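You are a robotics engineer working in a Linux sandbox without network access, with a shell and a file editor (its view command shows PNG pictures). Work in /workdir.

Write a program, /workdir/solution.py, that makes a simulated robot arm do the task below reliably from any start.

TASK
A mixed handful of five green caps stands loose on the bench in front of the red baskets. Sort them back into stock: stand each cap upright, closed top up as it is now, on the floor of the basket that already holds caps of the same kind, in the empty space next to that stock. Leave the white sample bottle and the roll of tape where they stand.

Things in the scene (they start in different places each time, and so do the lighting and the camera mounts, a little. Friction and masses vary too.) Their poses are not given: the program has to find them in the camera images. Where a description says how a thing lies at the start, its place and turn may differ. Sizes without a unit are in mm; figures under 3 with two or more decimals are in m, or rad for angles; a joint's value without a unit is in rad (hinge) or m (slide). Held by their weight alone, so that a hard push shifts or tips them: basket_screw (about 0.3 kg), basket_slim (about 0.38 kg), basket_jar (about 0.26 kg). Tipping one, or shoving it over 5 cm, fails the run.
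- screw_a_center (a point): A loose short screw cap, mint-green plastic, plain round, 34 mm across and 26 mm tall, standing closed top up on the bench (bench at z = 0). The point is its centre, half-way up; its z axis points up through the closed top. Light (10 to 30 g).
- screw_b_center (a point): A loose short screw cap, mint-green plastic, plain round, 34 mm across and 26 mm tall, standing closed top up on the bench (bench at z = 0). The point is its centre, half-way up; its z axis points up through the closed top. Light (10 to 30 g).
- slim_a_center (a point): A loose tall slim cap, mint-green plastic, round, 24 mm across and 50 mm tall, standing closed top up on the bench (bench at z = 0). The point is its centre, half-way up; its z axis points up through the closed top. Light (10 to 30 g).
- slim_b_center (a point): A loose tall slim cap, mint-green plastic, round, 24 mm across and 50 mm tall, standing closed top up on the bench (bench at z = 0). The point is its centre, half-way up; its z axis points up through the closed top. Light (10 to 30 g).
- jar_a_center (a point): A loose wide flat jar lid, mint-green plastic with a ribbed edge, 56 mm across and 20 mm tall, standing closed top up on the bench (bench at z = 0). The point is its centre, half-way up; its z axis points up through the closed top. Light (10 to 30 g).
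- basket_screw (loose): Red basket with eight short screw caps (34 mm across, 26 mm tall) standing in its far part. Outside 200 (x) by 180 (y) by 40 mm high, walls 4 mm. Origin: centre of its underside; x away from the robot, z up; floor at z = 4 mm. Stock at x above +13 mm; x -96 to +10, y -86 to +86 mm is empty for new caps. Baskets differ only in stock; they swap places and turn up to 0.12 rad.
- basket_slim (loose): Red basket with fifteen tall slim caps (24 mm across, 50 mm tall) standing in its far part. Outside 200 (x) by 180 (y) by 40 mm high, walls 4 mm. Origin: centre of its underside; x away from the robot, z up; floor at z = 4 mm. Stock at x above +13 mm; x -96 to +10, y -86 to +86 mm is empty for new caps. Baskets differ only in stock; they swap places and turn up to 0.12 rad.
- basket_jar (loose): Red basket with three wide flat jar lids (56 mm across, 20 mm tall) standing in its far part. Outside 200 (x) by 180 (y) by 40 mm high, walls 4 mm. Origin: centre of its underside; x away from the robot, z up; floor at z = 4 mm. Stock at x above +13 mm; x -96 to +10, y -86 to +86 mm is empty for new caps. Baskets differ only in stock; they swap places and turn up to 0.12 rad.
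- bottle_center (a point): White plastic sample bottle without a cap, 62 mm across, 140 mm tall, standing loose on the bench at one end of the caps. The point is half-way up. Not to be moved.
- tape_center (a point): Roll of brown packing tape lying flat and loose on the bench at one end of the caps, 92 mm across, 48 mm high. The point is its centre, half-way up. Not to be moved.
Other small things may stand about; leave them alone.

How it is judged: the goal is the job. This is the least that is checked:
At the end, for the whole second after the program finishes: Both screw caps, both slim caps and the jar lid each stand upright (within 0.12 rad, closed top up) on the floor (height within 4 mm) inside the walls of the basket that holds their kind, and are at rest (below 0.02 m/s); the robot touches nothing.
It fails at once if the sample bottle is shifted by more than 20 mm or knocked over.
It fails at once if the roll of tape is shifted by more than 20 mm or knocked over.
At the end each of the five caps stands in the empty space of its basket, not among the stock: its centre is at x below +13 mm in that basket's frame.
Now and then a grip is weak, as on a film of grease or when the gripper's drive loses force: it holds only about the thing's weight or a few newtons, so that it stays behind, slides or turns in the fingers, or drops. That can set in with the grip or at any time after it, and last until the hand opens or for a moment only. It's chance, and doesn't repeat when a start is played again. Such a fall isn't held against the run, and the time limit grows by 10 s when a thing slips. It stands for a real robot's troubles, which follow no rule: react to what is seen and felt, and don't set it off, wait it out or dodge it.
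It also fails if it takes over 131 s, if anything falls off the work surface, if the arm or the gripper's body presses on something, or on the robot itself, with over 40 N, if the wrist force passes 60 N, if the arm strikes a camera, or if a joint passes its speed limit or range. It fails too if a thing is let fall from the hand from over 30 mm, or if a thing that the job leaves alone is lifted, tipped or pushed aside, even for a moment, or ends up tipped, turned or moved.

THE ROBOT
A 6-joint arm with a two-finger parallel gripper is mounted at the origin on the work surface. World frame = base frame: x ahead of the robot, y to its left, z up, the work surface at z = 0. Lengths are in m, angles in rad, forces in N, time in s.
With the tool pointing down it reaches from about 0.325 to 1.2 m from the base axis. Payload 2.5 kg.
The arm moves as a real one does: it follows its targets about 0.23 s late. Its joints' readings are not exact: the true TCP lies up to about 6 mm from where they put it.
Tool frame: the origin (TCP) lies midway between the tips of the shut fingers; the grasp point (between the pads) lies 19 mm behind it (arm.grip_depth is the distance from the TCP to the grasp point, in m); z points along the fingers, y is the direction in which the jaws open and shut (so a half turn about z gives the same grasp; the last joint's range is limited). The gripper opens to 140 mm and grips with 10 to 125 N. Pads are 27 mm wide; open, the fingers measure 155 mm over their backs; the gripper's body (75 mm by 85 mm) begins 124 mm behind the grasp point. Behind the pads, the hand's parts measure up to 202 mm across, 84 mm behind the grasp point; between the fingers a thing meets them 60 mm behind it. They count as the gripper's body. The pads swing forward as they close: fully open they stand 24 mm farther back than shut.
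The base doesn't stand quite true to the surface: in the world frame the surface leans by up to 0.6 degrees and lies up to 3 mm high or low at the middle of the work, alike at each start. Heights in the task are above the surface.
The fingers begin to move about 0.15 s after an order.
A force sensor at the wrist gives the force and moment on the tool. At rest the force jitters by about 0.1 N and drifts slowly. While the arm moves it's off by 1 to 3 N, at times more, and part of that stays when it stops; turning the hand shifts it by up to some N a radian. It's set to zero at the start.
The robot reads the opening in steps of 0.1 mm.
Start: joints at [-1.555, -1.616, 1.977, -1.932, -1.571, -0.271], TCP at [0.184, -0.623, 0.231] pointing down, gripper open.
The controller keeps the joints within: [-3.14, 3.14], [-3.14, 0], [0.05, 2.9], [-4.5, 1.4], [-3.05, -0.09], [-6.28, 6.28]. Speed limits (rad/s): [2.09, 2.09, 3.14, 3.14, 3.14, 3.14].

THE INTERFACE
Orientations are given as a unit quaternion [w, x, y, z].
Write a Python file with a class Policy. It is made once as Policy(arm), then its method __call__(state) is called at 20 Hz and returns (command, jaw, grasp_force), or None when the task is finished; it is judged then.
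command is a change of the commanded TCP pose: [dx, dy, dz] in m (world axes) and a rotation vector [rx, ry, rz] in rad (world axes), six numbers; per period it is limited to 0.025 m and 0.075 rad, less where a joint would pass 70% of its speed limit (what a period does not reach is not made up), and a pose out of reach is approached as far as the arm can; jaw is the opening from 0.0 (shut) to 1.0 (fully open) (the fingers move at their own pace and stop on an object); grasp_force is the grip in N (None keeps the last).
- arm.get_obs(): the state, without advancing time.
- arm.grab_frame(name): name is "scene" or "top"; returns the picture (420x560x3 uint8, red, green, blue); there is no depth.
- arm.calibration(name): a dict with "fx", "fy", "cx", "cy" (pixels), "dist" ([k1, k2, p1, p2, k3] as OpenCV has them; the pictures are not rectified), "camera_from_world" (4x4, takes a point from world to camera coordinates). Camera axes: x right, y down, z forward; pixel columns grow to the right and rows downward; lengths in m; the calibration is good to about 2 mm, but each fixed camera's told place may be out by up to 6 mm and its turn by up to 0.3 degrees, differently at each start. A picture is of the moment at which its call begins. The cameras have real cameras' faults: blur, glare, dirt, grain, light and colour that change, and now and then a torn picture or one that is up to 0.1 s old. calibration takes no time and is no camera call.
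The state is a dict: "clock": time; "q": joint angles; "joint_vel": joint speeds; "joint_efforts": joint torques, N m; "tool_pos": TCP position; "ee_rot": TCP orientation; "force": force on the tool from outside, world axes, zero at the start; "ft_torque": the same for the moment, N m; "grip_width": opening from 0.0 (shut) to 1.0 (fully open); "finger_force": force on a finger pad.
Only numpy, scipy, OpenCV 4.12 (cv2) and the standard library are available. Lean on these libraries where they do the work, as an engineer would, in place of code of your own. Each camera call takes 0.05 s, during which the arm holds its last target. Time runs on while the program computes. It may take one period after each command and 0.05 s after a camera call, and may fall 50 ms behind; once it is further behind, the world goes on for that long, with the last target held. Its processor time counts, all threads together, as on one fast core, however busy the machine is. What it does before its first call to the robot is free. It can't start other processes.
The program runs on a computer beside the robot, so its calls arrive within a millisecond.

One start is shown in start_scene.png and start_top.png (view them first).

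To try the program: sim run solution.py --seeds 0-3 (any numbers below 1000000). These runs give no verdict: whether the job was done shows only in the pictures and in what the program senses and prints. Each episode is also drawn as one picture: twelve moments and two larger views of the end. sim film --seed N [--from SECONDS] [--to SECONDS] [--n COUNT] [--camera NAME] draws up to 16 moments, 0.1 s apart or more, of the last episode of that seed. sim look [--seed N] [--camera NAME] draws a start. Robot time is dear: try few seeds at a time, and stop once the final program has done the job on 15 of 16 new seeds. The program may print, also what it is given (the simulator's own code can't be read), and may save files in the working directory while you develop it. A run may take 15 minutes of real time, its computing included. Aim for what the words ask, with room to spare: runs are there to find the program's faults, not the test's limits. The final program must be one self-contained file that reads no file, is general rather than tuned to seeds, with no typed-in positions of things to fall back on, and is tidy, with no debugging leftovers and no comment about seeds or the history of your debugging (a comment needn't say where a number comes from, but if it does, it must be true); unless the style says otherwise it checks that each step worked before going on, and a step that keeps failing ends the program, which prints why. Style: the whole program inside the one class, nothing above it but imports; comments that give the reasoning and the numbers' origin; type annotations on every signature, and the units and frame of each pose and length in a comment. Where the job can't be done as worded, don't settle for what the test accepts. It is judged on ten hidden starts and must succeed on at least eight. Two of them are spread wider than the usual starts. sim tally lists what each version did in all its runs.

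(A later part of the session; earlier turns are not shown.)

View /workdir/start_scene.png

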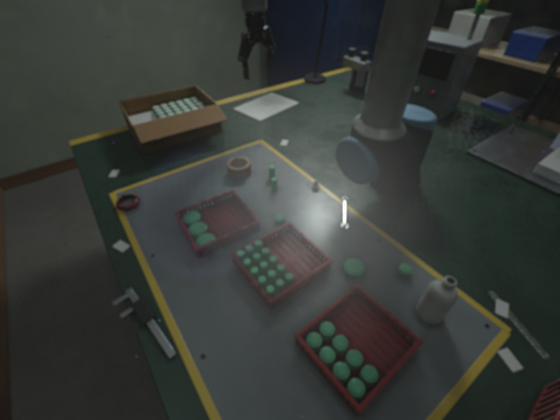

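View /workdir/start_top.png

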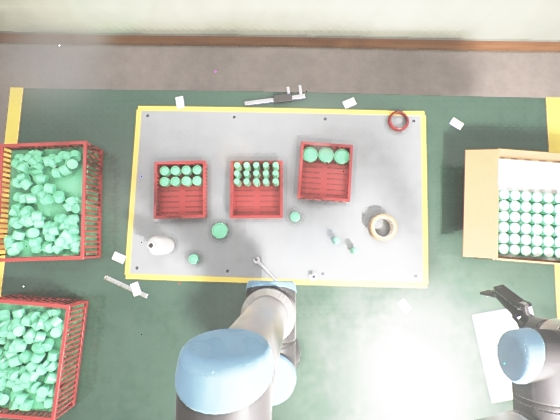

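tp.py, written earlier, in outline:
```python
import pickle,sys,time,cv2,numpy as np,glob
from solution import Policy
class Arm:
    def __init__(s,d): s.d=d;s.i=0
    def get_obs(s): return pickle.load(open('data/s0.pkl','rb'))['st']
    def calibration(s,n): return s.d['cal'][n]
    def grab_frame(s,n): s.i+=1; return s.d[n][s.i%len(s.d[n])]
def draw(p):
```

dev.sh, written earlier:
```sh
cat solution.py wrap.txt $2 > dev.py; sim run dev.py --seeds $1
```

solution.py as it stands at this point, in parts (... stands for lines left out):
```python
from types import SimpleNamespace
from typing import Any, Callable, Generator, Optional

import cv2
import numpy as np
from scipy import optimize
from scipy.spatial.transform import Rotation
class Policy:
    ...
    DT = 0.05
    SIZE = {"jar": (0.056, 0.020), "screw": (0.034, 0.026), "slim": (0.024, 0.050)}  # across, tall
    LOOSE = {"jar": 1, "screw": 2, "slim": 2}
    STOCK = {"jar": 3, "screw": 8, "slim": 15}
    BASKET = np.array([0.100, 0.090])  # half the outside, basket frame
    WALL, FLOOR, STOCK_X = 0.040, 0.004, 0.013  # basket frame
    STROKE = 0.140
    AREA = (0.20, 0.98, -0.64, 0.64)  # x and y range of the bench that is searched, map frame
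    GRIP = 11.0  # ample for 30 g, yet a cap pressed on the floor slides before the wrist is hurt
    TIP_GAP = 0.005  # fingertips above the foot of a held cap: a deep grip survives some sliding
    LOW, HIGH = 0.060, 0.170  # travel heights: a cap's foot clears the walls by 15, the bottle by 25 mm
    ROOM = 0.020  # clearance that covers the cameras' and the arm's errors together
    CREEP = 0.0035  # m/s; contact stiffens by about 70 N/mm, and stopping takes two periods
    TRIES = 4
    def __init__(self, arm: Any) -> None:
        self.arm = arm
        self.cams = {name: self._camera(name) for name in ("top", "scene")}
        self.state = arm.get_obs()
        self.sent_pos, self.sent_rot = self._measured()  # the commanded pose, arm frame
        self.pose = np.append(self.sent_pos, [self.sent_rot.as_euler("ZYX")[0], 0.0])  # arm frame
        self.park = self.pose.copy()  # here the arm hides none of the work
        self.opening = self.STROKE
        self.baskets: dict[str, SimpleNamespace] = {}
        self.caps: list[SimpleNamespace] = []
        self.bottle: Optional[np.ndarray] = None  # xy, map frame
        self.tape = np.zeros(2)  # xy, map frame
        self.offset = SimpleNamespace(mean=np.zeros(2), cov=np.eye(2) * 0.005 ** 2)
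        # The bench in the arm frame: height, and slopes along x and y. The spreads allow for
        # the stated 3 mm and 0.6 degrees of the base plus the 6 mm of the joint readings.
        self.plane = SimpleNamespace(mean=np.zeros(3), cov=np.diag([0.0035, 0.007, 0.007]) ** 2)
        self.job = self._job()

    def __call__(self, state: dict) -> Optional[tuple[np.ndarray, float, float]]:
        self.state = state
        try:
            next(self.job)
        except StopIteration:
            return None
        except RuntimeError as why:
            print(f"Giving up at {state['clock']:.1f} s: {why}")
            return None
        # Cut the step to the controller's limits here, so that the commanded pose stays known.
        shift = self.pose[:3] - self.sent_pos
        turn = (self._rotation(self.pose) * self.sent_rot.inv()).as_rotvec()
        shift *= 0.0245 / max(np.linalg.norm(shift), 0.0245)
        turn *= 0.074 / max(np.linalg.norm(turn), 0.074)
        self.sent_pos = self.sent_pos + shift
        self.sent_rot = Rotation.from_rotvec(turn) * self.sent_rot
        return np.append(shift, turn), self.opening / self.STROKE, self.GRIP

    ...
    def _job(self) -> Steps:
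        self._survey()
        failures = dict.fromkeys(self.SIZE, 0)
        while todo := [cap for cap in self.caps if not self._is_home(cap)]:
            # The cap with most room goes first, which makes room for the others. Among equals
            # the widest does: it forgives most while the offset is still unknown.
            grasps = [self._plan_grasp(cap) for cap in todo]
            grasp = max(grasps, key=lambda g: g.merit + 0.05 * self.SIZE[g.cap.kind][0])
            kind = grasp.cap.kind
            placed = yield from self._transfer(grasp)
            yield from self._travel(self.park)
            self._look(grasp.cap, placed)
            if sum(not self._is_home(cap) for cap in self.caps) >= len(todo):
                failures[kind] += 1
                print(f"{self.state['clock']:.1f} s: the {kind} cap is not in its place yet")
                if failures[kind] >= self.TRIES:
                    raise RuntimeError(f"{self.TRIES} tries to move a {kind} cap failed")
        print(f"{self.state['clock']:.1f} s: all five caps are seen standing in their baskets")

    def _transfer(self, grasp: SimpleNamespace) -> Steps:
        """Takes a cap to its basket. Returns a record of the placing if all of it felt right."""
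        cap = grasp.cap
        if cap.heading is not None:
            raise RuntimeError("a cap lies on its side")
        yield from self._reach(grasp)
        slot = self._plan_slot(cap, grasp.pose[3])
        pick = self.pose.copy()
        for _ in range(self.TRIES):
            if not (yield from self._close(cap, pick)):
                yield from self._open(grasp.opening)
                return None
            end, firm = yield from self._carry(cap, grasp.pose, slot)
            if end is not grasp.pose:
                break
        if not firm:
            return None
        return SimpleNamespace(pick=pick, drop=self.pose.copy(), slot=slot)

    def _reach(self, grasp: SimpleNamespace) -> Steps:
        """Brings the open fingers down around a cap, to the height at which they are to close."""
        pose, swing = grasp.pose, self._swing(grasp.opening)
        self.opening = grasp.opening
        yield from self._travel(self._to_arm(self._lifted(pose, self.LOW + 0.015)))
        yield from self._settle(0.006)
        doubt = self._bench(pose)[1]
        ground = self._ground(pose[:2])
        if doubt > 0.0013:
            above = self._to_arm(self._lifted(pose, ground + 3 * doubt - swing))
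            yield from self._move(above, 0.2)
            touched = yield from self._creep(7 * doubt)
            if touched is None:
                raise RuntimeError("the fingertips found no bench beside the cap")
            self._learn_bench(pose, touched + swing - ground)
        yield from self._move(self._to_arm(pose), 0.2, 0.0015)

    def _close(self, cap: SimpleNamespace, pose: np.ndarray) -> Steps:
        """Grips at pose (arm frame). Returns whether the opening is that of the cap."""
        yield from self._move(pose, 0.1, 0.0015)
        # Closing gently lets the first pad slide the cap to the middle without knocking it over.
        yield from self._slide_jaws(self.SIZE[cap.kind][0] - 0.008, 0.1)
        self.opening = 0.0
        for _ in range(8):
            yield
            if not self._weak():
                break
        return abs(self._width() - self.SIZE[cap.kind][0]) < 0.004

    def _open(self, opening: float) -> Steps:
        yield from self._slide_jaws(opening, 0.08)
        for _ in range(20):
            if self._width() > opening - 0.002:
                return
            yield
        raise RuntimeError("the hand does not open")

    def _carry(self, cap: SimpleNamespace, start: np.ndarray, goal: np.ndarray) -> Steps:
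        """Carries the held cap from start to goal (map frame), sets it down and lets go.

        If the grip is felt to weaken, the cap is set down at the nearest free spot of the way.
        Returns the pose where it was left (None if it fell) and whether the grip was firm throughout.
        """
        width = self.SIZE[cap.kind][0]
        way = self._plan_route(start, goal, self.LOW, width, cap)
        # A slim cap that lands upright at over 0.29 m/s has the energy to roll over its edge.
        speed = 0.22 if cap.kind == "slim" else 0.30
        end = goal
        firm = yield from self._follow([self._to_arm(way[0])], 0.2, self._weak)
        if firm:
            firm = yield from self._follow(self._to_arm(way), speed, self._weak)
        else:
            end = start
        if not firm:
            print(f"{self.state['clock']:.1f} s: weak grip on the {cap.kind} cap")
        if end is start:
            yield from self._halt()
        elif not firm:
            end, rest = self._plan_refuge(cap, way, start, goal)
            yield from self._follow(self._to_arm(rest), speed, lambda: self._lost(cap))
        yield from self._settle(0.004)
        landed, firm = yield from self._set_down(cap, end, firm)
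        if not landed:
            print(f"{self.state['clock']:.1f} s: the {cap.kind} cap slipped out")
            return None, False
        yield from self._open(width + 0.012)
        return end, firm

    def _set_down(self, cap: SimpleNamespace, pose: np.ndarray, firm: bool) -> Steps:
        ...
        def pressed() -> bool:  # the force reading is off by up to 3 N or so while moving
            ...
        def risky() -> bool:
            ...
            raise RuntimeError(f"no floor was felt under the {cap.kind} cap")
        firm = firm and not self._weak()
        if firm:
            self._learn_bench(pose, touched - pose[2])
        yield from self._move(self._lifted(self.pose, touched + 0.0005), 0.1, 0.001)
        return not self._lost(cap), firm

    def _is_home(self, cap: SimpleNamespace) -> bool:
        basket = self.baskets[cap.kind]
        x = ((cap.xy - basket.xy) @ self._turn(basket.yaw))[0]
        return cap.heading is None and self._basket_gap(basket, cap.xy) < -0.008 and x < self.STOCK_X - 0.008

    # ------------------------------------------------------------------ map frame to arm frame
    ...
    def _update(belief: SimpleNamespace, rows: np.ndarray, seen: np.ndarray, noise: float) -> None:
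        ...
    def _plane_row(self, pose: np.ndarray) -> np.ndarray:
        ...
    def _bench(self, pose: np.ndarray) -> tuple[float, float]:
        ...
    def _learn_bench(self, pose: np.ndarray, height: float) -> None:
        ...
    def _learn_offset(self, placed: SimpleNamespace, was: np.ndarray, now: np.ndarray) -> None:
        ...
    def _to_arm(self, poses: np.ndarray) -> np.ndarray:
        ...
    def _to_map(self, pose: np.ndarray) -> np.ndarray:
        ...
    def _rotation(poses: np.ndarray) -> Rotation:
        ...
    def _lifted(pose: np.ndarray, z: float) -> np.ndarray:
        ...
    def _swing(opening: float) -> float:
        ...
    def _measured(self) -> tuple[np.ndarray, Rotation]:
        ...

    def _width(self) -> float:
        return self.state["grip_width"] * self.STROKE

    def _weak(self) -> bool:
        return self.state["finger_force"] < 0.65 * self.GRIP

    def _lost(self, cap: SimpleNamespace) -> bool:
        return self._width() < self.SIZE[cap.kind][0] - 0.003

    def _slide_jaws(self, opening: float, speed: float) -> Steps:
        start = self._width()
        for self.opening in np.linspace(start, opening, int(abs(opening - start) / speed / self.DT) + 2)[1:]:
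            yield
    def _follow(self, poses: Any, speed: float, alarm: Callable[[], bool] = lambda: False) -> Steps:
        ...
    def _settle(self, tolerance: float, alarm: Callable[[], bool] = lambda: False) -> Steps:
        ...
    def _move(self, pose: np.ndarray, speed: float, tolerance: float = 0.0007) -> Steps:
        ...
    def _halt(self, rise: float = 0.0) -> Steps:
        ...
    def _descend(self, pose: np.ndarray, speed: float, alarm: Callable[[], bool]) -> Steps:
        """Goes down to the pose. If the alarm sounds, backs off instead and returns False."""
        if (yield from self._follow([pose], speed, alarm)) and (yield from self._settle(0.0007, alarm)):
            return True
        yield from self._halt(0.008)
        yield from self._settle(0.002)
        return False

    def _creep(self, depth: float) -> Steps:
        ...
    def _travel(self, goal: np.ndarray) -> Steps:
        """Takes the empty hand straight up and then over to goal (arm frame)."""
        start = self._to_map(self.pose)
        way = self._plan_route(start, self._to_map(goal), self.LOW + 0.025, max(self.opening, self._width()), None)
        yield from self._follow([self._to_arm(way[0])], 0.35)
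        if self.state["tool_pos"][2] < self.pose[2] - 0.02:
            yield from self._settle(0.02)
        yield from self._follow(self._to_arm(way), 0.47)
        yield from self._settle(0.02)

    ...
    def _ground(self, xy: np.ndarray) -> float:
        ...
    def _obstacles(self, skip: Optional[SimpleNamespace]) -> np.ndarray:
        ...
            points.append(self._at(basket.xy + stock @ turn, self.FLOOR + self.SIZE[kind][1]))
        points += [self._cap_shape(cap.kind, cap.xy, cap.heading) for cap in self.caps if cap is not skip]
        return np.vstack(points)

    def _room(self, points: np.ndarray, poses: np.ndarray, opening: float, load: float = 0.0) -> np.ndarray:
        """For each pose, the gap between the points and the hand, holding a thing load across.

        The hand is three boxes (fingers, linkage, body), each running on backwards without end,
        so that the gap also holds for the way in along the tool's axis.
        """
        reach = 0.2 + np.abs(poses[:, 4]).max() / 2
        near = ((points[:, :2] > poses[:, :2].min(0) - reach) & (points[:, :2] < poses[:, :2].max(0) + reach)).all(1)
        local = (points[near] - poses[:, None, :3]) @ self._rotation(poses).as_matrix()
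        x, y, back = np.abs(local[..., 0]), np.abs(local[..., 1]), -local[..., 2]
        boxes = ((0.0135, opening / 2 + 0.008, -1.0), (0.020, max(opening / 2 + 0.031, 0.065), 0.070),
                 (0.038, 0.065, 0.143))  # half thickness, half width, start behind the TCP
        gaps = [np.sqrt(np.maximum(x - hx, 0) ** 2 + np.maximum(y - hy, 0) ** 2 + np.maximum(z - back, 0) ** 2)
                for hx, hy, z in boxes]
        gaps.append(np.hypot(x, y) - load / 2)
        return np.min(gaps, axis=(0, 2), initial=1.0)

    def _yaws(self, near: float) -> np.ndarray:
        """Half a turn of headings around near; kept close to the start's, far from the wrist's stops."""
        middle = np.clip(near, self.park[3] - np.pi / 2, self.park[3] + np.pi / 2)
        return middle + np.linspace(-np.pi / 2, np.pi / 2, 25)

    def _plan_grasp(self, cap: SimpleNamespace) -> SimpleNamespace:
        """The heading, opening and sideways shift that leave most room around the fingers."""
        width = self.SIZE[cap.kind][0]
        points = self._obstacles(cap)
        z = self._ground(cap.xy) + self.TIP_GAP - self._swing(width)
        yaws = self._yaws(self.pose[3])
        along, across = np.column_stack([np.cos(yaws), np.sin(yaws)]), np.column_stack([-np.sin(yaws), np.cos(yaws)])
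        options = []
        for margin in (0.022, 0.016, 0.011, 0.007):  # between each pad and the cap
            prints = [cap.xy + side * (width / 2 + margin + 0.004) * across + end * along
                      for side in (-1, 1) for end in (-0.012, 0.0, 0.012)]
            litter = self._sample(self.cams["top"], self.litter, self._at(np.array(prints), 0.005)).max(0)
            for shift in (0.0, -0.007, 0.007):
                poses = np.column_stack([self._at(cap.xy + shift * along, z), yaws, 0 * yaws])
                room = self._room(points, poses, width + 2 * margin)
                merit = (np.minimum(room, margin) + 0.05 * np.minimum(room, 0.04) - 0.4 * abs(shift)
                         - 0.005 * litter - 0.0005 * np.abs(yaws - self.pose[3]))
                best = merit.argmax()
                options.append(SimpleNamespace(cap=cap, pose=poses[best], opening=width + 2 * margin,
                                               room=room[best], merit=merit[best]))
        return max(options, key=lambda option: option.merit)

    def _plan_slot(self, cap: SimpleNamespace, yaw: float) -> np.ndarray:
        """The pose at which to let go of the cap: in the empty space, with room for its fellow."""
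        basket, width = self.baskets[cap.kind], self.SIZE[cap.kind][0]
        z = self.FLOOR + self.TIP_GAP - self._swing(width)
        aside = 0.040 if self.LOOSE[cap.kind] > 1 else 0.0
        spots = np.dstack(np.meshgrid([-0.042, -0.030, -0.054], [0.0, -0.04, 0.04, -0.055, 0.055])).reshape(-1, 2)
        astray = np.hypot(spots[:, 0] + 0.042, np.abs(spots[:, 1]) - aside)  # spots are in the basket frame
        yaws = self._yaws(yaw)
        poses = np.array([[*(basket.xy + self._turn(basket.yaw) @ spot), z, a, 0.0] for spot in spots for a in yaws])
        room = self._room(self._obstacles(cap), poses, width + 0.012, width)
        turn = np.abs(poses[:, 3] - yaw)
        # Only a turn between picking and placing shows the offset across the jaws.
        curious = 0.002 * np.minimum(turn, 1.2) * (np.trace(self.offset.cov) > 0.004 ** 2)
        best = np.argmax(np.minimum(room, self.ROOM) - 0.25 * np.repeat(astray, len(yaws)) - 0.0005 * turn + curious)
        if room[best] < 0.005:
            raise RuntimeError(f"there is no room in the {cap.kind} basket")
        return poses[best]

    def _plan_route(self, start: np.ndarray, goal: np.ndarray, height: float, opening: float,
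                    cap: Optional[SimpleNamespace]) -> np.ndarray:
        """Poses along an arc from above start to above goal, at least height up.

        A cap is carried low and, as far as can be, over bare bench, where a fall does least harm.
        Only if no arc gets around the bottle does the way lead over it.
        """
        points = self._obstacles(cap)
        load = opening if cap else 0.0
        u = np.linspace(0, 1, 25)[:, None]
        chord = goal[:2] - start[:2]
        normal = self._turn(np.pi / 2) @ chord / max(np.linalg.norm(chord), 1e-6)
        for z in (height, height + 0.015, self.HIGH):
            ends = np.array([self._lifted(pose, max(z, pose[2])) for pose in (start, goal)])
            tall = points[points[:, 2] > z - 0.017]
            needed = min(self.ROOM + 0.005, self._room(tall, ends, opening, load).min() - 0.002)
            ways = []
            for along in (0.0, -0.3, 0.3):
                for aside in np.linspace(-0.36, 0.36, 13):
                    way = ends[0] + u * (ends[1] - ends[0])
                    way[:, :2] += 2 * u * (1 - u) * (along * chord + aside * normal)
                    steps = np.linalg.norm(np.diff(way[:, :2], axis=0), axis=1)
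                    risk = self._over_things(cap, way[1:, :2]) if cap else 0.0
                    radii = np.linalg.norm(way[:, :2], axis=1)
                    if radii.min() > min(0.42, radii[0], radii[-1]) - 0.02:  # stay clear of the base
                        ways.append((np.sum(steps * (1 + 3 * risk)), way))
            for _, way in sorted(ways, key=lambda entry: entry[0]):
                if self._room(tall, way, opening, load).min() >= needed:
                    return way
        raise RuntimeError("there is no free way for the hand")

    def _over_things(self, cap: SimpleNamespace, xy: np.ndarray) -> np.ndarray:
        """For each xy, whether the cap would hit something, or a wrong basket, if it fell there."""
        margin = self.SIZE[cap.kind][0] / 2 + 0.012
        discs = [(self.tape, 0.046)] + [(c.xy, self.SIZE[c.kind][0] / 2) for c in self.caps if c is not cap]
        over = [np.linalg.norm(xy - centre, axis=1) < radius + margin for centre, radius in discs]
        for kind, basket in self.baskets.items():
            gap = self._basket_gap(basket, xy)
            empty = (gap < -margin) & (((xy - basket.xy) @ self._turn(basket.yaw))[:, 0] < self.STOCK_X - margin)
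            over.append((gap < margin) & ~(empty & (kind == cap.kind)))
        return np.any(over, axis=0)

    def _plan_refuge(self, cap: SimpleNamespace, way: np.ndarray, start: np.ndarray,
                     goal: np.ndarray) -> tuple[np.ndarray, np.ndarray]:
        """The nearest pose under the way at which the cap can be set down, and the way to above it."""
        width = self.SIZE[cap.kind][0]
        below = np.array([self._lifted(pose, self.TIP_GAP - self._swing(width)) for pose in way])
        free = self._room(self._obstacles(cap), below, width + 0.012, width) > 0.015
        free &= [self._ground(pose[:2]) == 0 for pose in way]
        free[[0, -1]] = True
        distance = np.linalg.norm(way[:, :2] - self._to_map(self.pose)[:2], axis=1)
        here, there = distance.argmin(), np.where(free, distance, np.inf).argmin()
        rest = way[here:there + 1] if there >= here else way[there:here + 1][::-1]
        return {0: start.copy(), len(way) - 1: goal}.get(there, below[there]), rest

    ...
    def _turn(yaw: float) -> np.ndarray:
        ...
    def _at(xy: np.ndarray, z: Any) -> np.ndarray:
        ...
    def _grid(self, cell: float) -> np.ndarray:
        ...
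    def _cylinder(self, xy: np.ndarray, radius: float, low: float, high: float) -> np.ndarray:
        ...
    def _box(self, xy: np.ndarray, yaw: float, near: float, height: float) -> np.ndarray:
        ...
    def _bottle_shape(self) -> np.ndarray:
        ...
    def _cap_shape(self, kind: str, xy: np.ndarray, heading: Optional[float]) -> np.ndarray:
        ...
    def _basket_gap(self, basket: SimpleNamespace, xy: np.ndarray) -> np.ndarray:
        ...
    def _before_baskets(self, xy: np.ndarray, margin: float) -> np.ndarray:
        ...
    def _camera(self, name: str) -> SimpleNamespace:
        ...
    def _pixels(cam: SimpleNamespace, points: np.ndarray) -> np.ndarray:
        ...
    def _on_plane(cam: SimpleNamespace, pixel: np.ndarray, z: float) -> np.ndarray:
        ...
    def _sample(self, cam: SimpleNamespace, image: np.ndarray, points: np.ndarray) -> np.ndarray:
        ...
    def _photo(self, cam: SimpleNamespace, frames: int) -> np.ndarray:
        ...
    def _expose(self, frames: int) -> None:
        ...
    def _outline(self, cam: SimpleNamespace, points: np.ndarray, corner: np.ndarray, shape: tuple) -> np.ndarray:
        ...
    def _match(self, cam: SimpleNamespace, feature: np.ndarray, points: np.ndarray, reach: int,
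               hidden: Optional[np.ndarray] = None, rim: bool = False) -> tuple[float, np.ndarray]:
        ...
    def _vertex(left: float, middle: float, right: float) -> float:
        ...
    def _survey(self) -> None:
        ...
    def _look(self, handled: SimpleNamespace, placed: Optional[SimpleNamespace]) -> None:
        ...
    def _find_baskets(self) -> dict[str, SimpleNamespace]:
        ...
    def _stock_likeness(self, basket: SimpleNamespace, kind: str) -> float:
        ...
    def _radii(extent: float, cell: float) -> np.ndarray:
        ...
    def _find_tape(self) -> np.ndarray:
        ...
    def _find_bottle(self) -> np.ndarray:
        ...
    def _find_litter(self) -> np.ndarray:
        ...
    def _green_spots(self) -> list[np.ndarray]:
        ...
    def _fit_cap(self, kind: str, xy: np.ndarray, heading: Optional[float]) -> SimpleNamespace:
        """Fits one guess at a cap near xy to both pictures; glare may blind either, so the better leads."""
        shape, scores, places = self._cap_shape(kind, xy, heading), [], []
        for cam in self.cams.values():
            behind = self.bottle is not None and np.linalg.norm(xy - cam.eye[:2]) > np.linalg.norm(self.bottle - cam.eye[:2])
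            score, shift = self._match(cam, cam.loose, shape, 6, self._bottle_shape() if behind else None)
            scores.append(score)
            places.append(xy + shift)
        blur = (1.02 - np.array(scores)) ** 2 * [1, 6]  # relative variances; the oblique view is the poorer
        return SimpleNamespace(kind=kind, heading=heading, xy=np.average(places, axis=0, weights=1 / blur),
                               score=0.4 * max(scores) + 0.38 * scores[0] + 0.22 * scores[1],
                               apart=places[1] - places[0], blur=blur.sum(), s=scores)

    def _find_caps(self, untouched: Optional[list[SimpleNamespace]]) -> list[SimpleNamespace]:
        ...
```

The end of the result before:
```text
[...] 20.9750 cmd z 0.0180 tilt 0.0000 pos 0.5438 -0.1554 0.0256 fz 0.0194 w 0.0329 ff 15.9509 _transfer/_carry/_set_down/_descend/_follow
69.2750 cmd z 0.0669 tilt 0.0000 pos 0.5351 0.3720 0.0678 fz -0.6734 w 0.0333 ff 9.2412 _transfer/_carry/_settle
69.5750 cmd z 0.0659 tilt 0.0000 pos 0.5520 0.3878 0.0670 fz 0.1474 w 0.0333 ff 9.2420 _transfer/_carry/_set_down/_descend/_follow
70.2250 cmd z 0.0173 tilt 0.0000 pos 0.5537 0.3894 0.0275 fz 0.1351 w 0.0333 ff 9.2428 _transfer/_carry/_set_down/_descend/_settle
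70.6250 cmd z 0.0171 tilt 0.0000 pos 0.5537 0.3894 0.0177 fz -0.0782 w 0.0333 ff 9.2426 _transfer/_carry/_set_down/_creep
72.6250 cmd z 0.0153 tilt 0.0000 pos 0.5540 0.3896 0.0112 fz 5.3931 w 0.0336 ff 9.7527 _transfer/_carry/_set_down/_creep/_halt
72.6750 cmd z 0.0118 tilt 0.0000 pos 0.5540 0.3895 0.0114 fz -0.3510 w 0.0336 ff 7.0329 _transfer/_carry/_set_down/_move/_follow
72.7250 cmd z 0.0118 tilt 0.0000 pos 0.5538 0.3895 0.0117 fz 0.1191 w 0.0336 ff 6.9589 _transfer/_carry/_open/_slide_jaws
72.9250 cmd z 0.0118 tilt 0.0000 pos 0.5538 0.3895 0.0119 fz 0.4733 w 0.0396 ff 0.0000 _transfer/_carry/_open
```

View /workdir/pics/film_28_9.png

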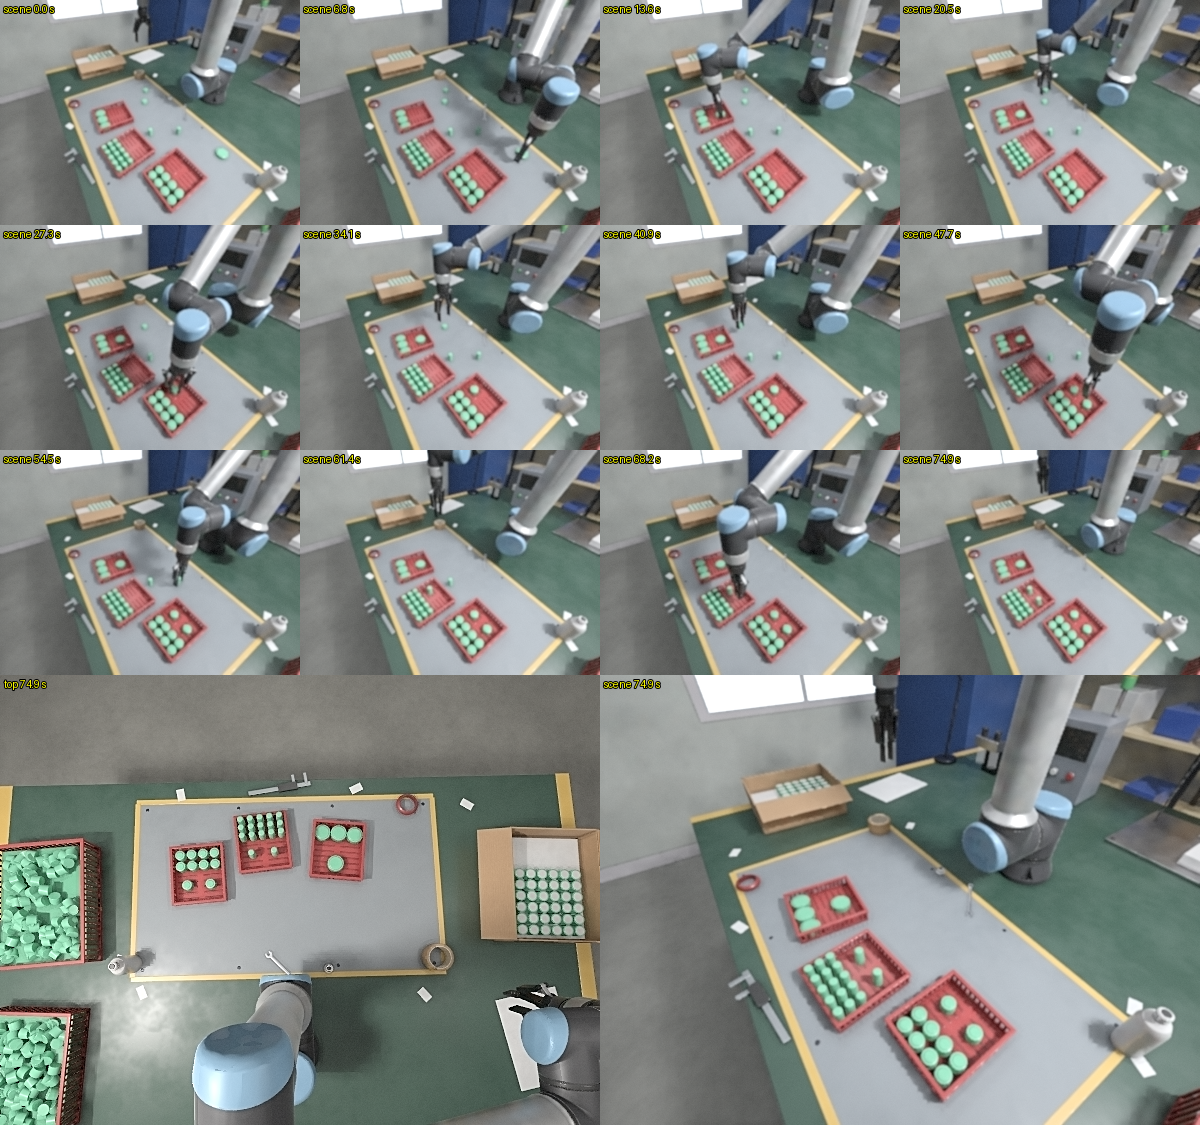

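```bash
cd /workdir; cat > tj.py <<'E'
import pickle,sys,time,cv2,numpy as np,glob
from tp import *
def misfit(self, kind, xy, heading):
    width, height = self.SIZE[kind]; width-=.0015
    a, u = (g.ravel() for g in np.meshgrid(np.linspace(0, 2*np.pi, 90, endpoint=False), (np.arange(24)+.5)/24))
    radial = np.column_stack([np.cos(a), np.sin(a), 0*a]); up=np.array([0,0,1.])
    pts = np.vstack([radial*width/2 + np.outer(u-.5, up)*height] + [radial*(np.sqrt(u)*width/2)[:,None] + s*up*height/2 for s in (1,-1)])
    nrm = np.vstack([radial*height] + [np.tile(s*up*width/4, (len(a),1)) for s in (1,-1)])
    turn = Rotation.identity() if heading is None else Rotation.from_euler('ZY',[heading,np.pi/2])
    pts, nrm = turn.apply(pts), turn.apply(nrm)
    pts += np.append(xy, self._ground(xy)-pts[:,2].min())
    out=[]
    for cam in self.cams.values():
        _, shift = self._match(cam, cam.loose, self._cap_shape(kind, xy, heading), 4)
        px = self._pixels(cam, pts+np.append(shift,0))
        n=13; corner=np.round(self._pixels(cam,np.append(xy,.015))).astype(int)-n
        seen = np.clip(nrm@(cam.eye-pts.mean(0)),0,None); unit=nrm/np.linalg.norm(nrm,axis=1,keepdims=True)
        cell=np.clip(np.floor((px-corner+.5)*3).astype(int),0,3*(2*n+1)-1)@[1,3*(2*n+1)]
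        maps=[cv2.resize(cv2.GaussianBlur(np.bincount(cell,seen*w,9*(2*n+1)**2).reshape(3*(2*n+1),-1),(0,0),1.8),(2*n+1,)*2,interpolation=cv2.INTER_AREA) for w in (1,*unit.T)]
        m=maps[0];near=cv2.dilate((m>.3*m.max()).astype('u1'),np.ones((3,3)))>0
        B=np.column_stack([x[near] for x in maps+[*np.gradient(m),cv2.Laplacian(m,-1),np.ones_like(m)]])
        y=cam.loose[corner[1]:corner[1]+2*n+1,corner[0]:corner[0]+2*n+1][near]
        r=y-B@np.linalg.lstsq(B,y,rcond=1e-6)[0]
        out.append(r.var()/y.var())
    return np.array(out)
from scipy.spatial.transform import Rotation
if __name__=='__main__':
  fs=['l0']+list(range(16))+[t+'_5' for t in('9a4ec591','021156f8','522c330d','310663d4')]
  for s in fs:
    p=Policy(Arm(pickle.load(open(f'data/s{s}.pkl','rb'))))
    if s=='l0' or '_' in str(s):
        d=p.arm.d;p.arm.d=pickle.load(open('data/s%s.pkl'%(7 if s=='l0' else s[:-1]+'0'),'rb'));p._survey();p.arm.d=d;p._expose(3);p.caps=p._find_caps(None)
    else: p._survey()
    for c in p.caps:
        if c.kind!='screw': continue
        t=time.time();a=misfit(p,'screw',c.xy,None);L=[misfit(p,'screw',c.xy,h) for h in np.arange(12)*np.pi/12];i=np.argmin([np.log(l).sum() for l in L])
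        print(s,c.xy,a,L[i],i,'logratio',np.log(L[i]/a),'%.2f'%np.log(L[i]/a).sum(),'%.2f'%(time.time()-t))
E
OMP_NUM_THREADS=1 python3 tj.py
```

```text
l0 [ 0.546 -0.067] [0.022 0.039] [0.042 0.051] 3 logratio [0.662 0.267] 0.93 0.03
l0 [ 0.438 -0.015] [0.163 0.101] [0.114 0.028] 7 logratio [-0.356 -1.298] -1.65 0.03
0 [ 0.549 -0.023] [0.013 0.141] [0.05  0.081] 5 logratio [ 1.339 -0.561] 0.78 0.03
0 [ 0.321 -0.319] [0.007 0.048] [0.037 0.063] 5 logratio [1.745 0.276] 2.02 0.03
1 [ 0.454 -0.312] [0.007 0.052] [0.047 0.05 ] 9 logratio [ 1.887 -0.029] 1.86 0.03
1 [0.564 0.34 ] [0.132 0.084] [0.108 0.123] 5 logratio [-0.196  0.383] 0.19 0.03
2 [0.46  0.087] [0.011 0.069] [0.054 0.046] 3 logratio [ 1.548 -0.41 ] 1.14 0.03
2 [0.579 0.041] [0.008 0.068] [0.051 0.044] 4 logratio [ 1.871 -0.449] 1.42 0.03
3 [0.44  0.217] [0.02  0.061] [0.038 0.082] 2 logratio [0.647 0.29 ] 0.94 0.03
3 [ 0.513 -0.002] [0.015 0.046] [0.039 0.045] 4 logratio [ 0.978 -0.023] 0.95 0.03
4 [ 0.49  -0.153] [0.025 0.067] [0.08  0.061] 9 logratio [ 1.154 -0.082] 1.07 0.03
4 [0.37  0.267] [0.04  0.448] [0.054 0.357] 7 logratio [ 0.305 -0.227] 0.08 0.03
5 [ 0.466 -0.223] [0.059 0.046] [0.097 0.037] 4 logratio [ 0.494 -0.224] 0.27 0.03
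5 [0.515 0.031] [0.081 0.094] [0.114 0.072] 5 logratio [ 0.339 -0.265] 0.07 0.03
6 [ 0.453 -0.203] [0.039 0.097] [0.071 0.083] 5 logratio [ 0.613 -0.159] 0.45 0.03
6 [0.421 0.192] [0.041 0.234] [0.095 0.134] 3 logratio [ 0.854 -0.556] 0.30 0.03
7 [0.459 0.02 ] [0.017 0.036] [0.051 0.031] 3 logratio [ 1.092 -0.152] 0.94 0.03
7 [ 0.546 -0.067] [0.021 0.04 ] [0.042 0.053] 3 logratio [0.681 0.273] 0.95 0.03
8 [0.328 0.27 ] [0.018 0.074] [0.035 0.086] 2 logratio [0.673 0.156] 0.83 0.03
8 [ 0.349 -0.329] [0.012 0.337] [0.047 0.134] 9 logratio [ 1.348 -0.924] 0.42 0.03
9 [ 0.372 -0.303] [0.369 0.05 ] [0.398 0.027] 4 logratio [ 0.076 -0.598] -0.52 0.03
9 [ 0.447 -0.198] [0.325 0.061] [0.351 0.035] 4 logratio [ 0.08  -0.571] -0.49 0.03
10 [0.461 0.084] [0.026 0.106] [0.06  0.096] 4 logratio [ 0.818 -0.105] 0.71 0.03
10 [ 0.542 -0.152] [0.023 0.063] [0.067 0.076] 4 logratio [1.086 0.18 ] 1.27 0.03
11 [0.368 0.233] [0.123 0.116] [0.097 0.128] 7 logratio [-0.237  0.095] -0.14 0.03
11 [ 0.494 -0.362] [0.077 0.046] [0.193 0.037] 11 logratio [ 0.919 -0.206] 0.71 0.03
12 [0.448 0.287] [0.006 0.067] [0.075 0.075] 1 logratio [2.48 0.11] 2.59 0.03
12 [0.54 0.24] [0.013 0.078] [0.06  0.091] 3 logratio [1.518 0.159] 1.68 0.03
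13 [ 0.422 -0.22 ] [0.006 0.051] [0.058 0.023] 4 logratio [ 2.34  -0.807] 1.53 0.03
13 [0.576 0.054] [0.009 0.093] [0.042 0.073] 4 logratio [ 1.601 -0.244] 1.36 0.03
14 [0.41  0.146] [0.022 0.068] [0.048 0.043] 2 logratio [ 0.77  -0.454] 0.32 0.03
14 [ 0.322 -0.314] [0.013 0.052] [0.055 0.053] 3 logratio [1.413 0.024] 1.44 0.03
15 [ 0.47  -0.098] [0.01 0.08] [0.047 0.053] 11 logratio [ 1.508 -0.408] 1.10 0.03
15 [ 0.499 -0.246] [0.027 0.073] [0.055 0.054] 11 logratio [ 0.703 -0.303] 0.40 0.03
9a4ec591_5 [0.573 0.264] [0.208 0.229] [0.174 0.177] 3 logratio [-0.175 -0.256] -0.43 0.03
9a4ec591_5 [0.569 0.343] [0.172 0.301] [0.205 0.27 ] 4 logratio [ 0.177 -0.11 ] 0.07 0.03
021156f8_5 [0.461 0.084] [0.026 0.102] [0.058 0.096] 4 logratio [ 0.803 -0.067] 0.74 0.03
021156f8_5 [0.544 0.311] [0.061 0.139] [0.049 0.13 ] 5 logratio [-0.221 -0.065] -0.29 0.03
522c330d_5 [ 0.597 -0.304] [0.054 0.178] [0.088 0.053] 10 logratio [ 0.491 -1.209] -0.72 0.03
522c330d_5 [ 0.611 -0.222] [0.054 0.158] [0.107 0.067] 0 logratio [ 0.674 -0.855] -0.18 0.03
310663d4_5 [0.638 0.121] [0.019 0.12 ] [0.041 0.119] 0 logratio [ 0.788 -0.01 ] 0.78 0.03
310663d4_5 [0.646 0.199] [0.022 0.127] [0.045 0.106] 1 logratio [ 0.714 -0.18 ] 0.53 0.03
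```

```bash
cd /workdir; python3 - <<'E'
s=open('solution.py').read()
a=s.index("    def _transfer(");b=s.index("    def _reach(")
s=s[:a]+'''    def _transfer(self, grasp: SimpleNamespace) -> Steps:
        """Takes a cap to its basket. Returns a record of the placing if all of it felt right."""
        cap = grasp.cap
        goal = self._plan_slot(cap, self._yaws(grasp.pose[3]), 0.0) if cap.upright else self._plan_yard(grasp)
        way = self._plan_route(grasp.pose, goal, self.LOW, max(self.SIZE[cap.kind]), cap)
        yield from self._reach(grasp)
        pick = self.pose.copy()
        if not ((yield from self._pick_up(cap, grasp.pose, grasp.span, way[0, 2]))
                and (yield from self._carry(cap, way, grasp.pose, goal))):
            return None
        if cap.upright:
            return SimpleNamespace(pick=pick, drop=self.pose.copy(), slot=goal)
        if grasp.span == self.SIZE[cap.kind][0]:  # else it was held by its ends: look, and grip it anew
            yield from self._stand_up(cap, goal[:2] - grasp.shift * self._turn(goal[3])[:, 0], goal[3])
        return None

    def _stand_up(self, cap: SimpleNamespace, xy: np.ndarray, yaw: float) -> Steps:
        """Rights a cap that rests between the open fingers at xy (map frame), and takes it home.

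        Gripped at a slant of 45 degrees, a cap lies with the hand leaning one way and stands with it
        leaning the other way, on the end that points away from the hand. If that end is its top,
        it is laid down again and gripped from the other side.
        """
        width, lying = self.SIZE[cap.kind][0], cap.heading is not None
        lean = -self.SLANT  # the tilt at which the held cap will stand
        grip = self._slanted(cap.kind, xy, yaw, -lean if lying else lean, lying)
        yield from self._open(width + 0.016)
        if not (yield from self._pick_up(cap, grip, width, self.LOW)):
            return
        if not (yield from self._shows_foot(cap, xy, yaw)):
            down = self._slanted(cap.kind, xy, yaw, -lean, True)
            yield from self._swing_over(down)
            if not (yield from self._set_down(cap, down, not self._weak())):
                return
            yield from self._open(width + 0.016)
            if not (yield from self._pick_up(cap, self._slanted(cap.kind, xy, yaw, lean, True), width, self.LOW)):
                return
            lean = -lean
        slot = self._plan_slot(cap, yaw + np.linspace(-np.pi, np.pi, 37), lean)
        yield from self._swing_over(slot)
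        yield from self._set_down(cap, slot, not self._weak())

    def _shows_foot(self, cap: SimpleNamespace, xy: np.ndarray, yaw: float) -> Steps:
        """Shows the slanted cap to the scene camera. Returns whether its foot points away from the hand."""
        cam = self.cams["scene"]
        ahead = np.linalg.inv(cam.matrix[:, :3]) @ [280, 210, 1]
        facing = np.arctan2(ahead[1], ahead[0])
        facing += 2 * np.pi * round((yaw - facing) / (2 * np.pi))
        rise, distance = self.VIEW
        tcp = cam.eye + distance * np.append(np.cos(rise) * self._turn(facing)[:, 0], -np.sin(rise))
        above = np.append(xy, [self.HIGH, yaw, 0.0])
        yield from self._follow(self._to_arm(np.array([above, np.append(tcp, [facing, -self.SLANT - rise])])), 0.35)
        yield from self._settle(0.001)
        foot = self._foot_is_out(cap, self._photo(cam, 5))
        yield from self._follow([self._to_arm(above)], 0.35)
        return foot

    def _swing_over(self, pose: np.ndarray) -> Steps:
        """Brings the hand above pose (map frame) with the pose's slant, upright and high on the way."""
        here = self._to_map(self.pose)
        ends = [np.append(end[:2], [self.HIGH, end[3], 0.0]) for end in (here, pose)]
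        yield from self._follow(self._to_arm(np.array([*ends, self._lifted(pose, self.HIGH)])), 0.3)
        yield from self._settle(0.01)
        yield from self._move(self._to_arm(self._lifted(pose, self.LOW + pose[2])), 0.25, 0.004)

'''+s[b:]
a=s.index("    def _close(");b=s.index("    def _open(")
s=s[:a]+'''    def _pick_up(self, cap: SimpleNamespace, pose: np.ndarray, span: float, height: float) -> Steps:
        """Grips the cap, span across, at pose and lifts it to height (map frame). Returns whether it is held.

        A grip that is felt to be weak is given up: the cap goes back down and is gripped afresh.
        """
        self.span = span
        for _ in range(self.TRIES):
            yield from self._move(self._to_arm(pose), 0.1, 0.0015)
            # Closing gently lets the first pad slide the cap to the middle without knocking it over.
            yield from self._slide_jaws(span - 0.008, 0.1)
            self.opening = 0.0
            for _ in range(8):
                yield
                if not self._weak():
                    break
            if abs(self._width() - span) > 0.004:
                self._say(f"the fingers closed to {self._width() * 1000:.0f} mm, not on the {cap.kind} cap")
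                yield from self._open(self._width() + 0.012)
                return False
            if (yield from self._follow([self._to_arm(self._lifted(pose, height))], 0.2, self._weak)):
                return True
            self._say(f"weak grip on the {cap.kind} cap")
            yield from self._halt()
            if not (yield from self._set_down(cap, pose, False)):
                return False
        raise RuntimeError(f"the grip on the {cap.kind} cap stays weak")

'''+s[b:]
a=s.index("    def _carry(");b=s.index("    def _is_home(")
s=s[:a]+'''    def _carry(self, cap: SimpleNamespace, way: np.ndarray, start: np.ndarray, goal: np.ndarray) -> Steps:
        """Carries the lifted cap along the way to goal (map frame). Returns whether it was left there.

        If the grip is felt to weaken, the cap is set down at the nearest free spot of the way.
        """
        # A slim cap that lands upright at over 0.29 m/s has the energy to roll over its edge.
        speed = 0.22 if cap.kind == "slim" else 0.30
        end = goal
        firm = yield from self._follow(self._to_arm(way), speed, self._weak)
        if not firm:
            self._say(f"weak grip on the {cap.kind} cap on the way")
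            end, rest = self._plan_refuge(cap, way, start, goal)
            yield from self._follow(self._to_arm(rest), speed, self._lost)
        yield from self._settle(0.004, self._lost)
        return (yield from self._set_down(cap, end, firm)) and end is goal

    def _set_down(self, cap: SimpleNamespace, pose: np.ndarray, firm: bool) -> Steps:
        """Lowers the cap at pose (map frame) until it is felt to rest, and lets go. False if it fell."""
        doubt = self._bench(pose)[1] + 0.002 * (pose[4] != 0)  # a slant turns errors in xy into height
        hover = self._to_arm(self._lifted(pose, pose[2] + max(2 * doubt, 0.002)))
        # While the tips are above this height (arm frame) a sliding cap can get out from between
        # them, and they would shut and come down on its top: so a weak grip is lowered slowly.
        exposed = hover[2] + self.SIZE[cap.kind][cap.heading is None] + 0.005
        rest = self.state["force"][2]

        def stopped() -> bool:  # the force reading is off by up to 3 N or so while moving
            return self.state["force"][2] - rest > 7.0 or self._lost()

        def risky() -> bool:
            return stopped() or (self._weak() and self.state["tool_pos"][2] > exposed)

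        if self.pose[2] > hover[2]:
            quick = firm or self.pose[2] < exposed
            if not (quick and (yield from self._descend(hover, 0.13, risky))):
                firm = False
                yield from self._descend(hover, 0.035, stopped)
        if not self._lost():
            firm = firm and abs(self.state["finger_force"] - self.GRIP) < 1.0
            # A weakly held cap gives no force: it slides back up until the tips meet the floor.
            touched = yield from self._creep(max(self.pose[2] - hover[2], 0) + 5 * doubt + 2 * self.TIP_GAP)
            if touched is None:
                raise RuntimeError(f"no floor was felt under the {cap.kind} cap")
            if firm and cap.upright and abs(touched - self._to_arm(pose)[2]) < 3 * doubt:
                self._learn_bench(pose, touched - pose[2])
            yield from self._move(self._lifted(self.pose, touched + 0.0005), 0.1, 0.001)
        if self._lost():
            self._say(f"the {cap.kind} cap slipped out")
            cap.fell = self._to_map(np.append(self.state["tool_pos"], [0.0, 0.0]))[:2]
            return False
        yield from self._open(self.span + 0.012)
        return True

    def _say(self, text: str) -> None:
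        print(f"{self.state['clock']:.1f} s: {text}")

'''+s[b:]
s=s.replace('''    def _lost(self, cap: SimpleNamespace) -> bool:
        return self._width() < self.SIZE[cap.kind][0] - 0.003''','''    def _lost(self) -> bool:
        return self._width() < self.span - 0.003''')
s=s.replace('''        yield from self._halt(0.008)
        yield from self._settle(0.002)
        return False''','''        height = self.state["tool_pos"][2]
        yield from self._halt(0.012)
        yield from self._move(self._lifted(self.pose, height + 0.002), 0.1, 0.001)
        return False''')
s=s.replace('''        yield from self._move(self._to_arm(pose), 0.2, 0.0015)

''','''        yield from self._follow([self._to_arm(pose)], 0.2)

''')
s=s.replace("        self.opening = self.STROKE\n","        self.opening = self.STROKE  # the commanded gap between the pads\n        self.span = 0.0  # the gap at which the cap in hand is held\n")
s=s.replace("    TRIES = 4\n","    SLANT = np.pi / 4\n    VIEW = (0.35, 0.2)\n    TRIES = 4\n")
s=s.replace('''print(f"{self.state['clock']:.1f} s: the {kind} cap is not in its place yet")''','''self._say(f"the {kind} cap is not in its place yet")''').replace('''print(f"{self.state['clock']:.1f} s: all five caps are seen standing in their baskets")''','''self._say("all five caps are seen standing in their baskets")''').replace('''print(f"Giving up at {state['clock']:.1f} s: {why}")''','''self._say(f"giving up: {why}")''')
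s=s.replace("return cap.heading is None and self._basket_gap","return cap.upright and self._basket_gap")
s=s.replace("SimpleNamespace(kind=kind, heading=heading, xy=","SimpleNamespace(kind=kind, heading=heading, upright=heading is None, fell=None, xy=")
# travel: straighten the hand first
s=s.replace('''        start = self._to_map(self.pose)
        way = self._plan_route(start,''','''        if self.pose[4] != 0:
            raised = self._lifted(self.pose, max(self.HIGH, self.pose[2]))
            yield from self._follow([raised, raised * [1, 1, 1, 1, 0]], 0.25)
        start = self._to_map(self.pose)
        way = self._plan_route(start,''')
s=s.replace('''                 (0.038, 0.065, 0.143))''','''                 (0.038, 0.065, 0.143), (0.060, 0.065, 0.220))''').replace("three boxes (fingers, linkage, body)","four boxes (fingers, linkage, body, wrist)")
a=s.index("    def _plan_grasp(");b=s.index("    def _plan_route(")
s=s[:a]+'''    def _plan_grasp(self, cap: SimpleNamespace) -> SimpleNamespace:
        """The heading, opening and sideways shift that leave most room around the fingers."""
        width, height = self.SIZE[cap.kind]
        points = self._obstacles(cap)
        if cap.heading is None:
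            yaws = self._yaws(self.pose[3])
            grips = [(width, yaws, 0.0)]
        else:  # by its sides, or failing that by its ends, which costs one more move
            square = (cap.heading + np.array([0, np.pi / 2]) - self.park[3] + np.pi / 2) % np.pi + self.park[3] - np.pi / 2
            grips = [(width, square[:1], 0.0), (height, square[1:], 0.008)]
        options = []
        for (span, yaws, cost), margin, shift in product(grips, (0.022, 0.016, 0.011, 0.007), (0.0, -0.007, 0.007)):
            along = np.column_stack([np.cos(yaws), np.sin(yaws)])
            z = self._ground(cap.xy) + self.TIP_GAP - self._swing(span)
            poses = np.column_stack([self._at(cap.xy + shift * along, z), yaws, 0 * yaws])
            room = self._room(points, poses, span + 2 * margin)  # margin lies between each pad and the cap
            tips = [cap.xy + side * (span / 2 + margin + 0.004) * along[:, ::-1] * [-1, 1] + end * along
                    for side, end in product((-1, 1), (-0.012, 0.0, 0.012))]
            litter = self._sample(self.cams["top"], self.litter, self._at(np.array(tips), 0.005)).max(0)
            merit = (np.minimum(room, margin) + 0.05 * np.minimum(room, 0.04) - 0.4 * abs(shift) - cost
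                     - 0.005 * litter - 0.0005 * np.abs(yaws - self.pose[3]) - (room < 0.003))
            best = merit.argmax()
            options.append(SimpleNamespace(cap=cap, pose=poses[best], span=span, opening=span + 2 * margin,
                                           shift=shift, room=room[best], merit=merit[best]))
        return max(options, key=lambda option: option.merit)

    def _slanted(self, kind: str, xy: np.ndarray, yaw: float, tilt: float, lying: bool) -> np.ndarray:
        """The pose that holds a cap, resting at xy, at a slant.

        The TCP is equally far from the cap's outer end and from its side, so that a pad's corner
        (13.5 mm off the middle) stays TIP_GAP above the ground whether the cap lies or stands.
        """
        inset = self.TIP_GAP + 0.0135 * np.sin(self.SLANT)
        forward = (self.SIZE[kind][lying] / 2 - inset) * np.sign(tilt)
        return np.append(xy + forward * self._turn(yaw)[:, 0], [self._ground(xy) + inset, yaw, tilt])

    def _slant_room(self, cap: SimpleNamespace, poses: np.ndarray) -> np.ndarray:
        """Room for slanted poses and the way down to them; none where the wrist would come near the base."""
        points, width = self._obstacles(cap), self.SIZE[cap.kind][0]
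        room = np.minimum(*(self._room(points, poses + [0, 0, up, 0, 0], width + 0.016, width) for up in (0.0, 0.025)))
        wrists = poses[:, :3] - self._rotation(poses).apply([0, 0, 0.38])  # the wrist joint is 0.38 m behind the TCP
        return room * (np.abs(np.linalg.norm(wrists[:, :2], axis=1) - 0.73) < 0.27)

    def _plan_yard(self, grasp: SimpleNamespace) -> np.ndarray:
        """A pose on bare bench, near the cap, with room to lean the hand either way."""
        cap, grid = grasp.cap, self._grid(0.04).reshape(-1, 2)
        radii = np.linalg.norm(grid, axis=1)
        spots = grid[self._before_baskets(grid, 0.04) & (radii > 0.42) & (radii < 0.6) & (grid[:, 0] > 0.35)]
        spots = spots[self._sample(self.cams["top"], cv2.dilate(self.litter, np.ones((15, 15))), self._at(spots[None], 0.0))[0] == 0]
        best, best_merit = None, 0.0
        for xy in spots[np.argsort(np.linalg.norm(spots - cap.xy, axis=1))]:
            # Leaning at right angles to the arm keeps the wrist at an easy distance from the base.
            yaws = np.arctan2(xy[1], xy[0]) - np.pi / 2 + np.linspace(-0.4, 0.4, 5)
            poses = np.array([self._slanted(cap.kind, xy, yaw, tilt, True) for tilt in (-self.SLANT, self.SLANT) for yaw in yaws])
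            room = self._slant_room(cap, poses).reshape(2, -1).min(0)
            if room.max() > best_merit:
                best, best_merit = np.append(xy, [self.TIP_GAP - self._swing(grasp.span), yaws[room.argmax()], 0.0]), room.max()
            if best_merit > 1.5 * self.ROOM:
                break
        if best_merit < self.ROOM / 2:
            raise RuntimeError(f"there is no free spot on which to right the {cap.kind} cap")
        return best

    def _plan_slot(self, cap: SimpleNamespace, yaws: np.ndarray, tilt: float) -> np.ndarray:
        """The pose at which to let go of the cap: in the empty space, with room for its fellow."""
        basket, width = self.baskets[cap.kind], self.SIZE[cap.kind][0]
        aside = 0.040 if self.LOOSE[cap.kind] > 1 else 0.0
        spots = np.array(list(product((-0.042, -0.030, -0.054), (0.0, -0.04, 0.04, -0.055, 0.055))))  # basket frame
        astray = np.repeat(np.hypot(spots[:, 0] + 0.042, np.abs(spots[:, 1]) - aside), len(yaws))
        places = list(product(basket.xy + spots @ self._turn(basket.yaw).T, yaws))
        if tilt:
            poses = np.array([self._slanted(cap.kind, xy, yaw, tilt, False) for xy, yaw in places])
            room = self._slant_room(cap, poses)
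        else:
            poses = np.array([[*xy, self.FLOOR + self.TIP_GAP - self._swing(width), yaw, 0.0] for xy, yaw in places])
            room = self._room(self._obstacles(cap), poses, width + 0.012, width)
        turn = np.abs(poses[:, 3] - np.median(yaws))
        # Only a turn between picking and placing shows the offset across the jaws.
        curious = 0.002 * np.minimum(turn, 1.2) * (np.trace(self.offset.cov) > 0.004 ** 2)
        best = np.argmax(np.minimum(room, self.ROOM) - 0.2 * astray - 0.0005 * turn + curious - (room < 0.005)
                         - 0.003 * np.linalg.norm(poses[:, :2] - cap.xy, axis=1))
        if room[best] < 0.005:
            raise RuntimeError(f"there is no room in the {cap.kind} basket")
        return poses[best]

'''+s[b:]
s=s.replace("from types import","from itertools import product\nfrom types import")
s=s.replace("""        width = self.SIZE[cap.kind][0]
        below = np.array([self._lifted(pose, self.TIP_GAP - self._swing(width)) for pose in way])
        free = self._room(self._obstacles(cap), below, width + 0.012, width) > 0.015""","""        below = np.array([self._lifted(pose, self.TIP_GAP - self._swing(self.span)) for pose in way])
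        free = self._room(self._obstacles(cap), below, self.span + 0.012, self.span) > 0.015""").replace("{0: start.copy(),","{0: start,")
open('solution.py','w').write(s)
E
cat > x3.txt <<'E'

Base2=Policy
class Policy(Base2):
    def _foot_is_out(s,cap,img):
        s.dump('c%d_%s_%s'%(s.k,cap.kind,s.truth)); s.k+=1; print('shown',s.state['q']); return True
    def _job(s):
        s._survey(); s.k=0
        rng=np.random.default_rng(int(s.tag,16))
        for kind in ('screw','slim','jar'):
            g=max((s._plan_grasp(c) for c in s.caps if c.kind==kind),key=lambda g:g.merit);cap=g.cap
            goal=s._plan_yard(g);way=s._plan_route(g.pose,goal,s.LOW,g.span,cap)
            yield from s._reach(g)
            if not((yield from s._pick_up(cap,g.pose,g.span,way[0,2])) and (yield from s._carry(cap,way,g.pose,goal))): return
            xy,yaw=goal[:2],goal[3];cap.xy=xy;cap.upright=False
            yield from s._open(g.span+.016)
            if not(yield from s._pick_up(cap,s._slanted(kind,xy,yaw,-s.SLANT,False),g.span,s.LOW)): return
            s.truth='foot';s.VIEW=(.35,.2);yield from s._shows_foot(cap,xy,yaw)
            down=s._slanted(kind,xy,yaw,s.SLANT,True);yield from s._swing_over(down)
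            if not(yield from s._set_down(cap,down,True)): return
            cap.heading=yaw;print('laid',kind,xy,yaw%np.pi)
            if kind=='screw':
                yield from s._open(g.span+.016)
                if not(yield from s._pick_up(cap,s._slanted(kind,xy,yaw,-s.SLANT,True),g.span,s.LOW)): return
                s.truth='top';yield from s._follow([s._lifted(s.pose,s.HIGH)],.2)
                s.VIEW=(.35,.2);yield from s._shows_foot(cap,xy,yaw+np.pi) if False else s._show2(cap,xy,yaw)
                yield from s._swing_over(s._slanted(kind,xy,yaw,-s.SLANT,True))
                if not(yield from s._set_down(cap,s._slanted(kind,xy,yaw,-s.SLANT,True),True)): return
        yield from s._travel(s.park);s._expose(5);s.dump('L')
    def _show2(s,cap,xy,yaw):
        above=np.append(xy,[s.HIGH,yaw,0.]);cam=s.cams['scene'];f=.96
        tcp=cam.eye-.2*np.array([np.cos(.35)*np.cos(f),np.cos(.35)*np.sin(f),np.sin(.35)])
        yield from s._follow(s._to_arm(np.array([above,above*[1,1,1,0,1]+[0,0,0,f,0],np.append(tcp,[f,s.SLANT+.35])])),.35);yield from s._settle(.001)
        s._foot_is_out(cap,s._photo(cam,5));yield from s._follow(s._to_arm(np.array([above*[1,1,1,0,1]+[0,0,0,f,0],above])),.35)
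E
sh dev.sh 7 x3.txt
```

```text
seed 7: ran (95.2 s, 0.4 s of it while the program computed)
  peaks (forces smoothed over 0.04 s; joint_speed as a share of its limit): {'wrist_N': 14.02, 'joint_speed': 0.49}
  printed:
    tag 0eb3cee7
    survey [('screw', array([0.459, 0.019]), 0.98), ('jar', array([0.469, 0.218]), 0.98), ('screw', array([ 0.546, -0.067]), 0.97), ('slim', array([ 0.512, -0.173]), 0.96), ('slim', array([ 0.493, -0.108]), 0.95)] off [-3.5389  0.1106]
    shown [-0.2875 -1.8096  1.9724 -2.2733 -0.5163  2.1738]
    laid screw [0.44 0.04] 1.861456213995643
    shown [-0.2756 -1.8292  1.9999 -2.355  -0.5444 -0.882 ]
    shown [-0.2878 -1.8102  1.973  -2.2752 -0.5163  2.176 ]
    laid slim [ 0.4 -0.2] 0.9071487177940911
    shown [-0.2871 -1.8097  1.9724 -2.2737 -0.5166  2.1745]
    laid jar [0.44 0.2 ] 1.797423819921774
seed 7 drawn, picture: /workdir/pics/film_29_7.png
1 run
```

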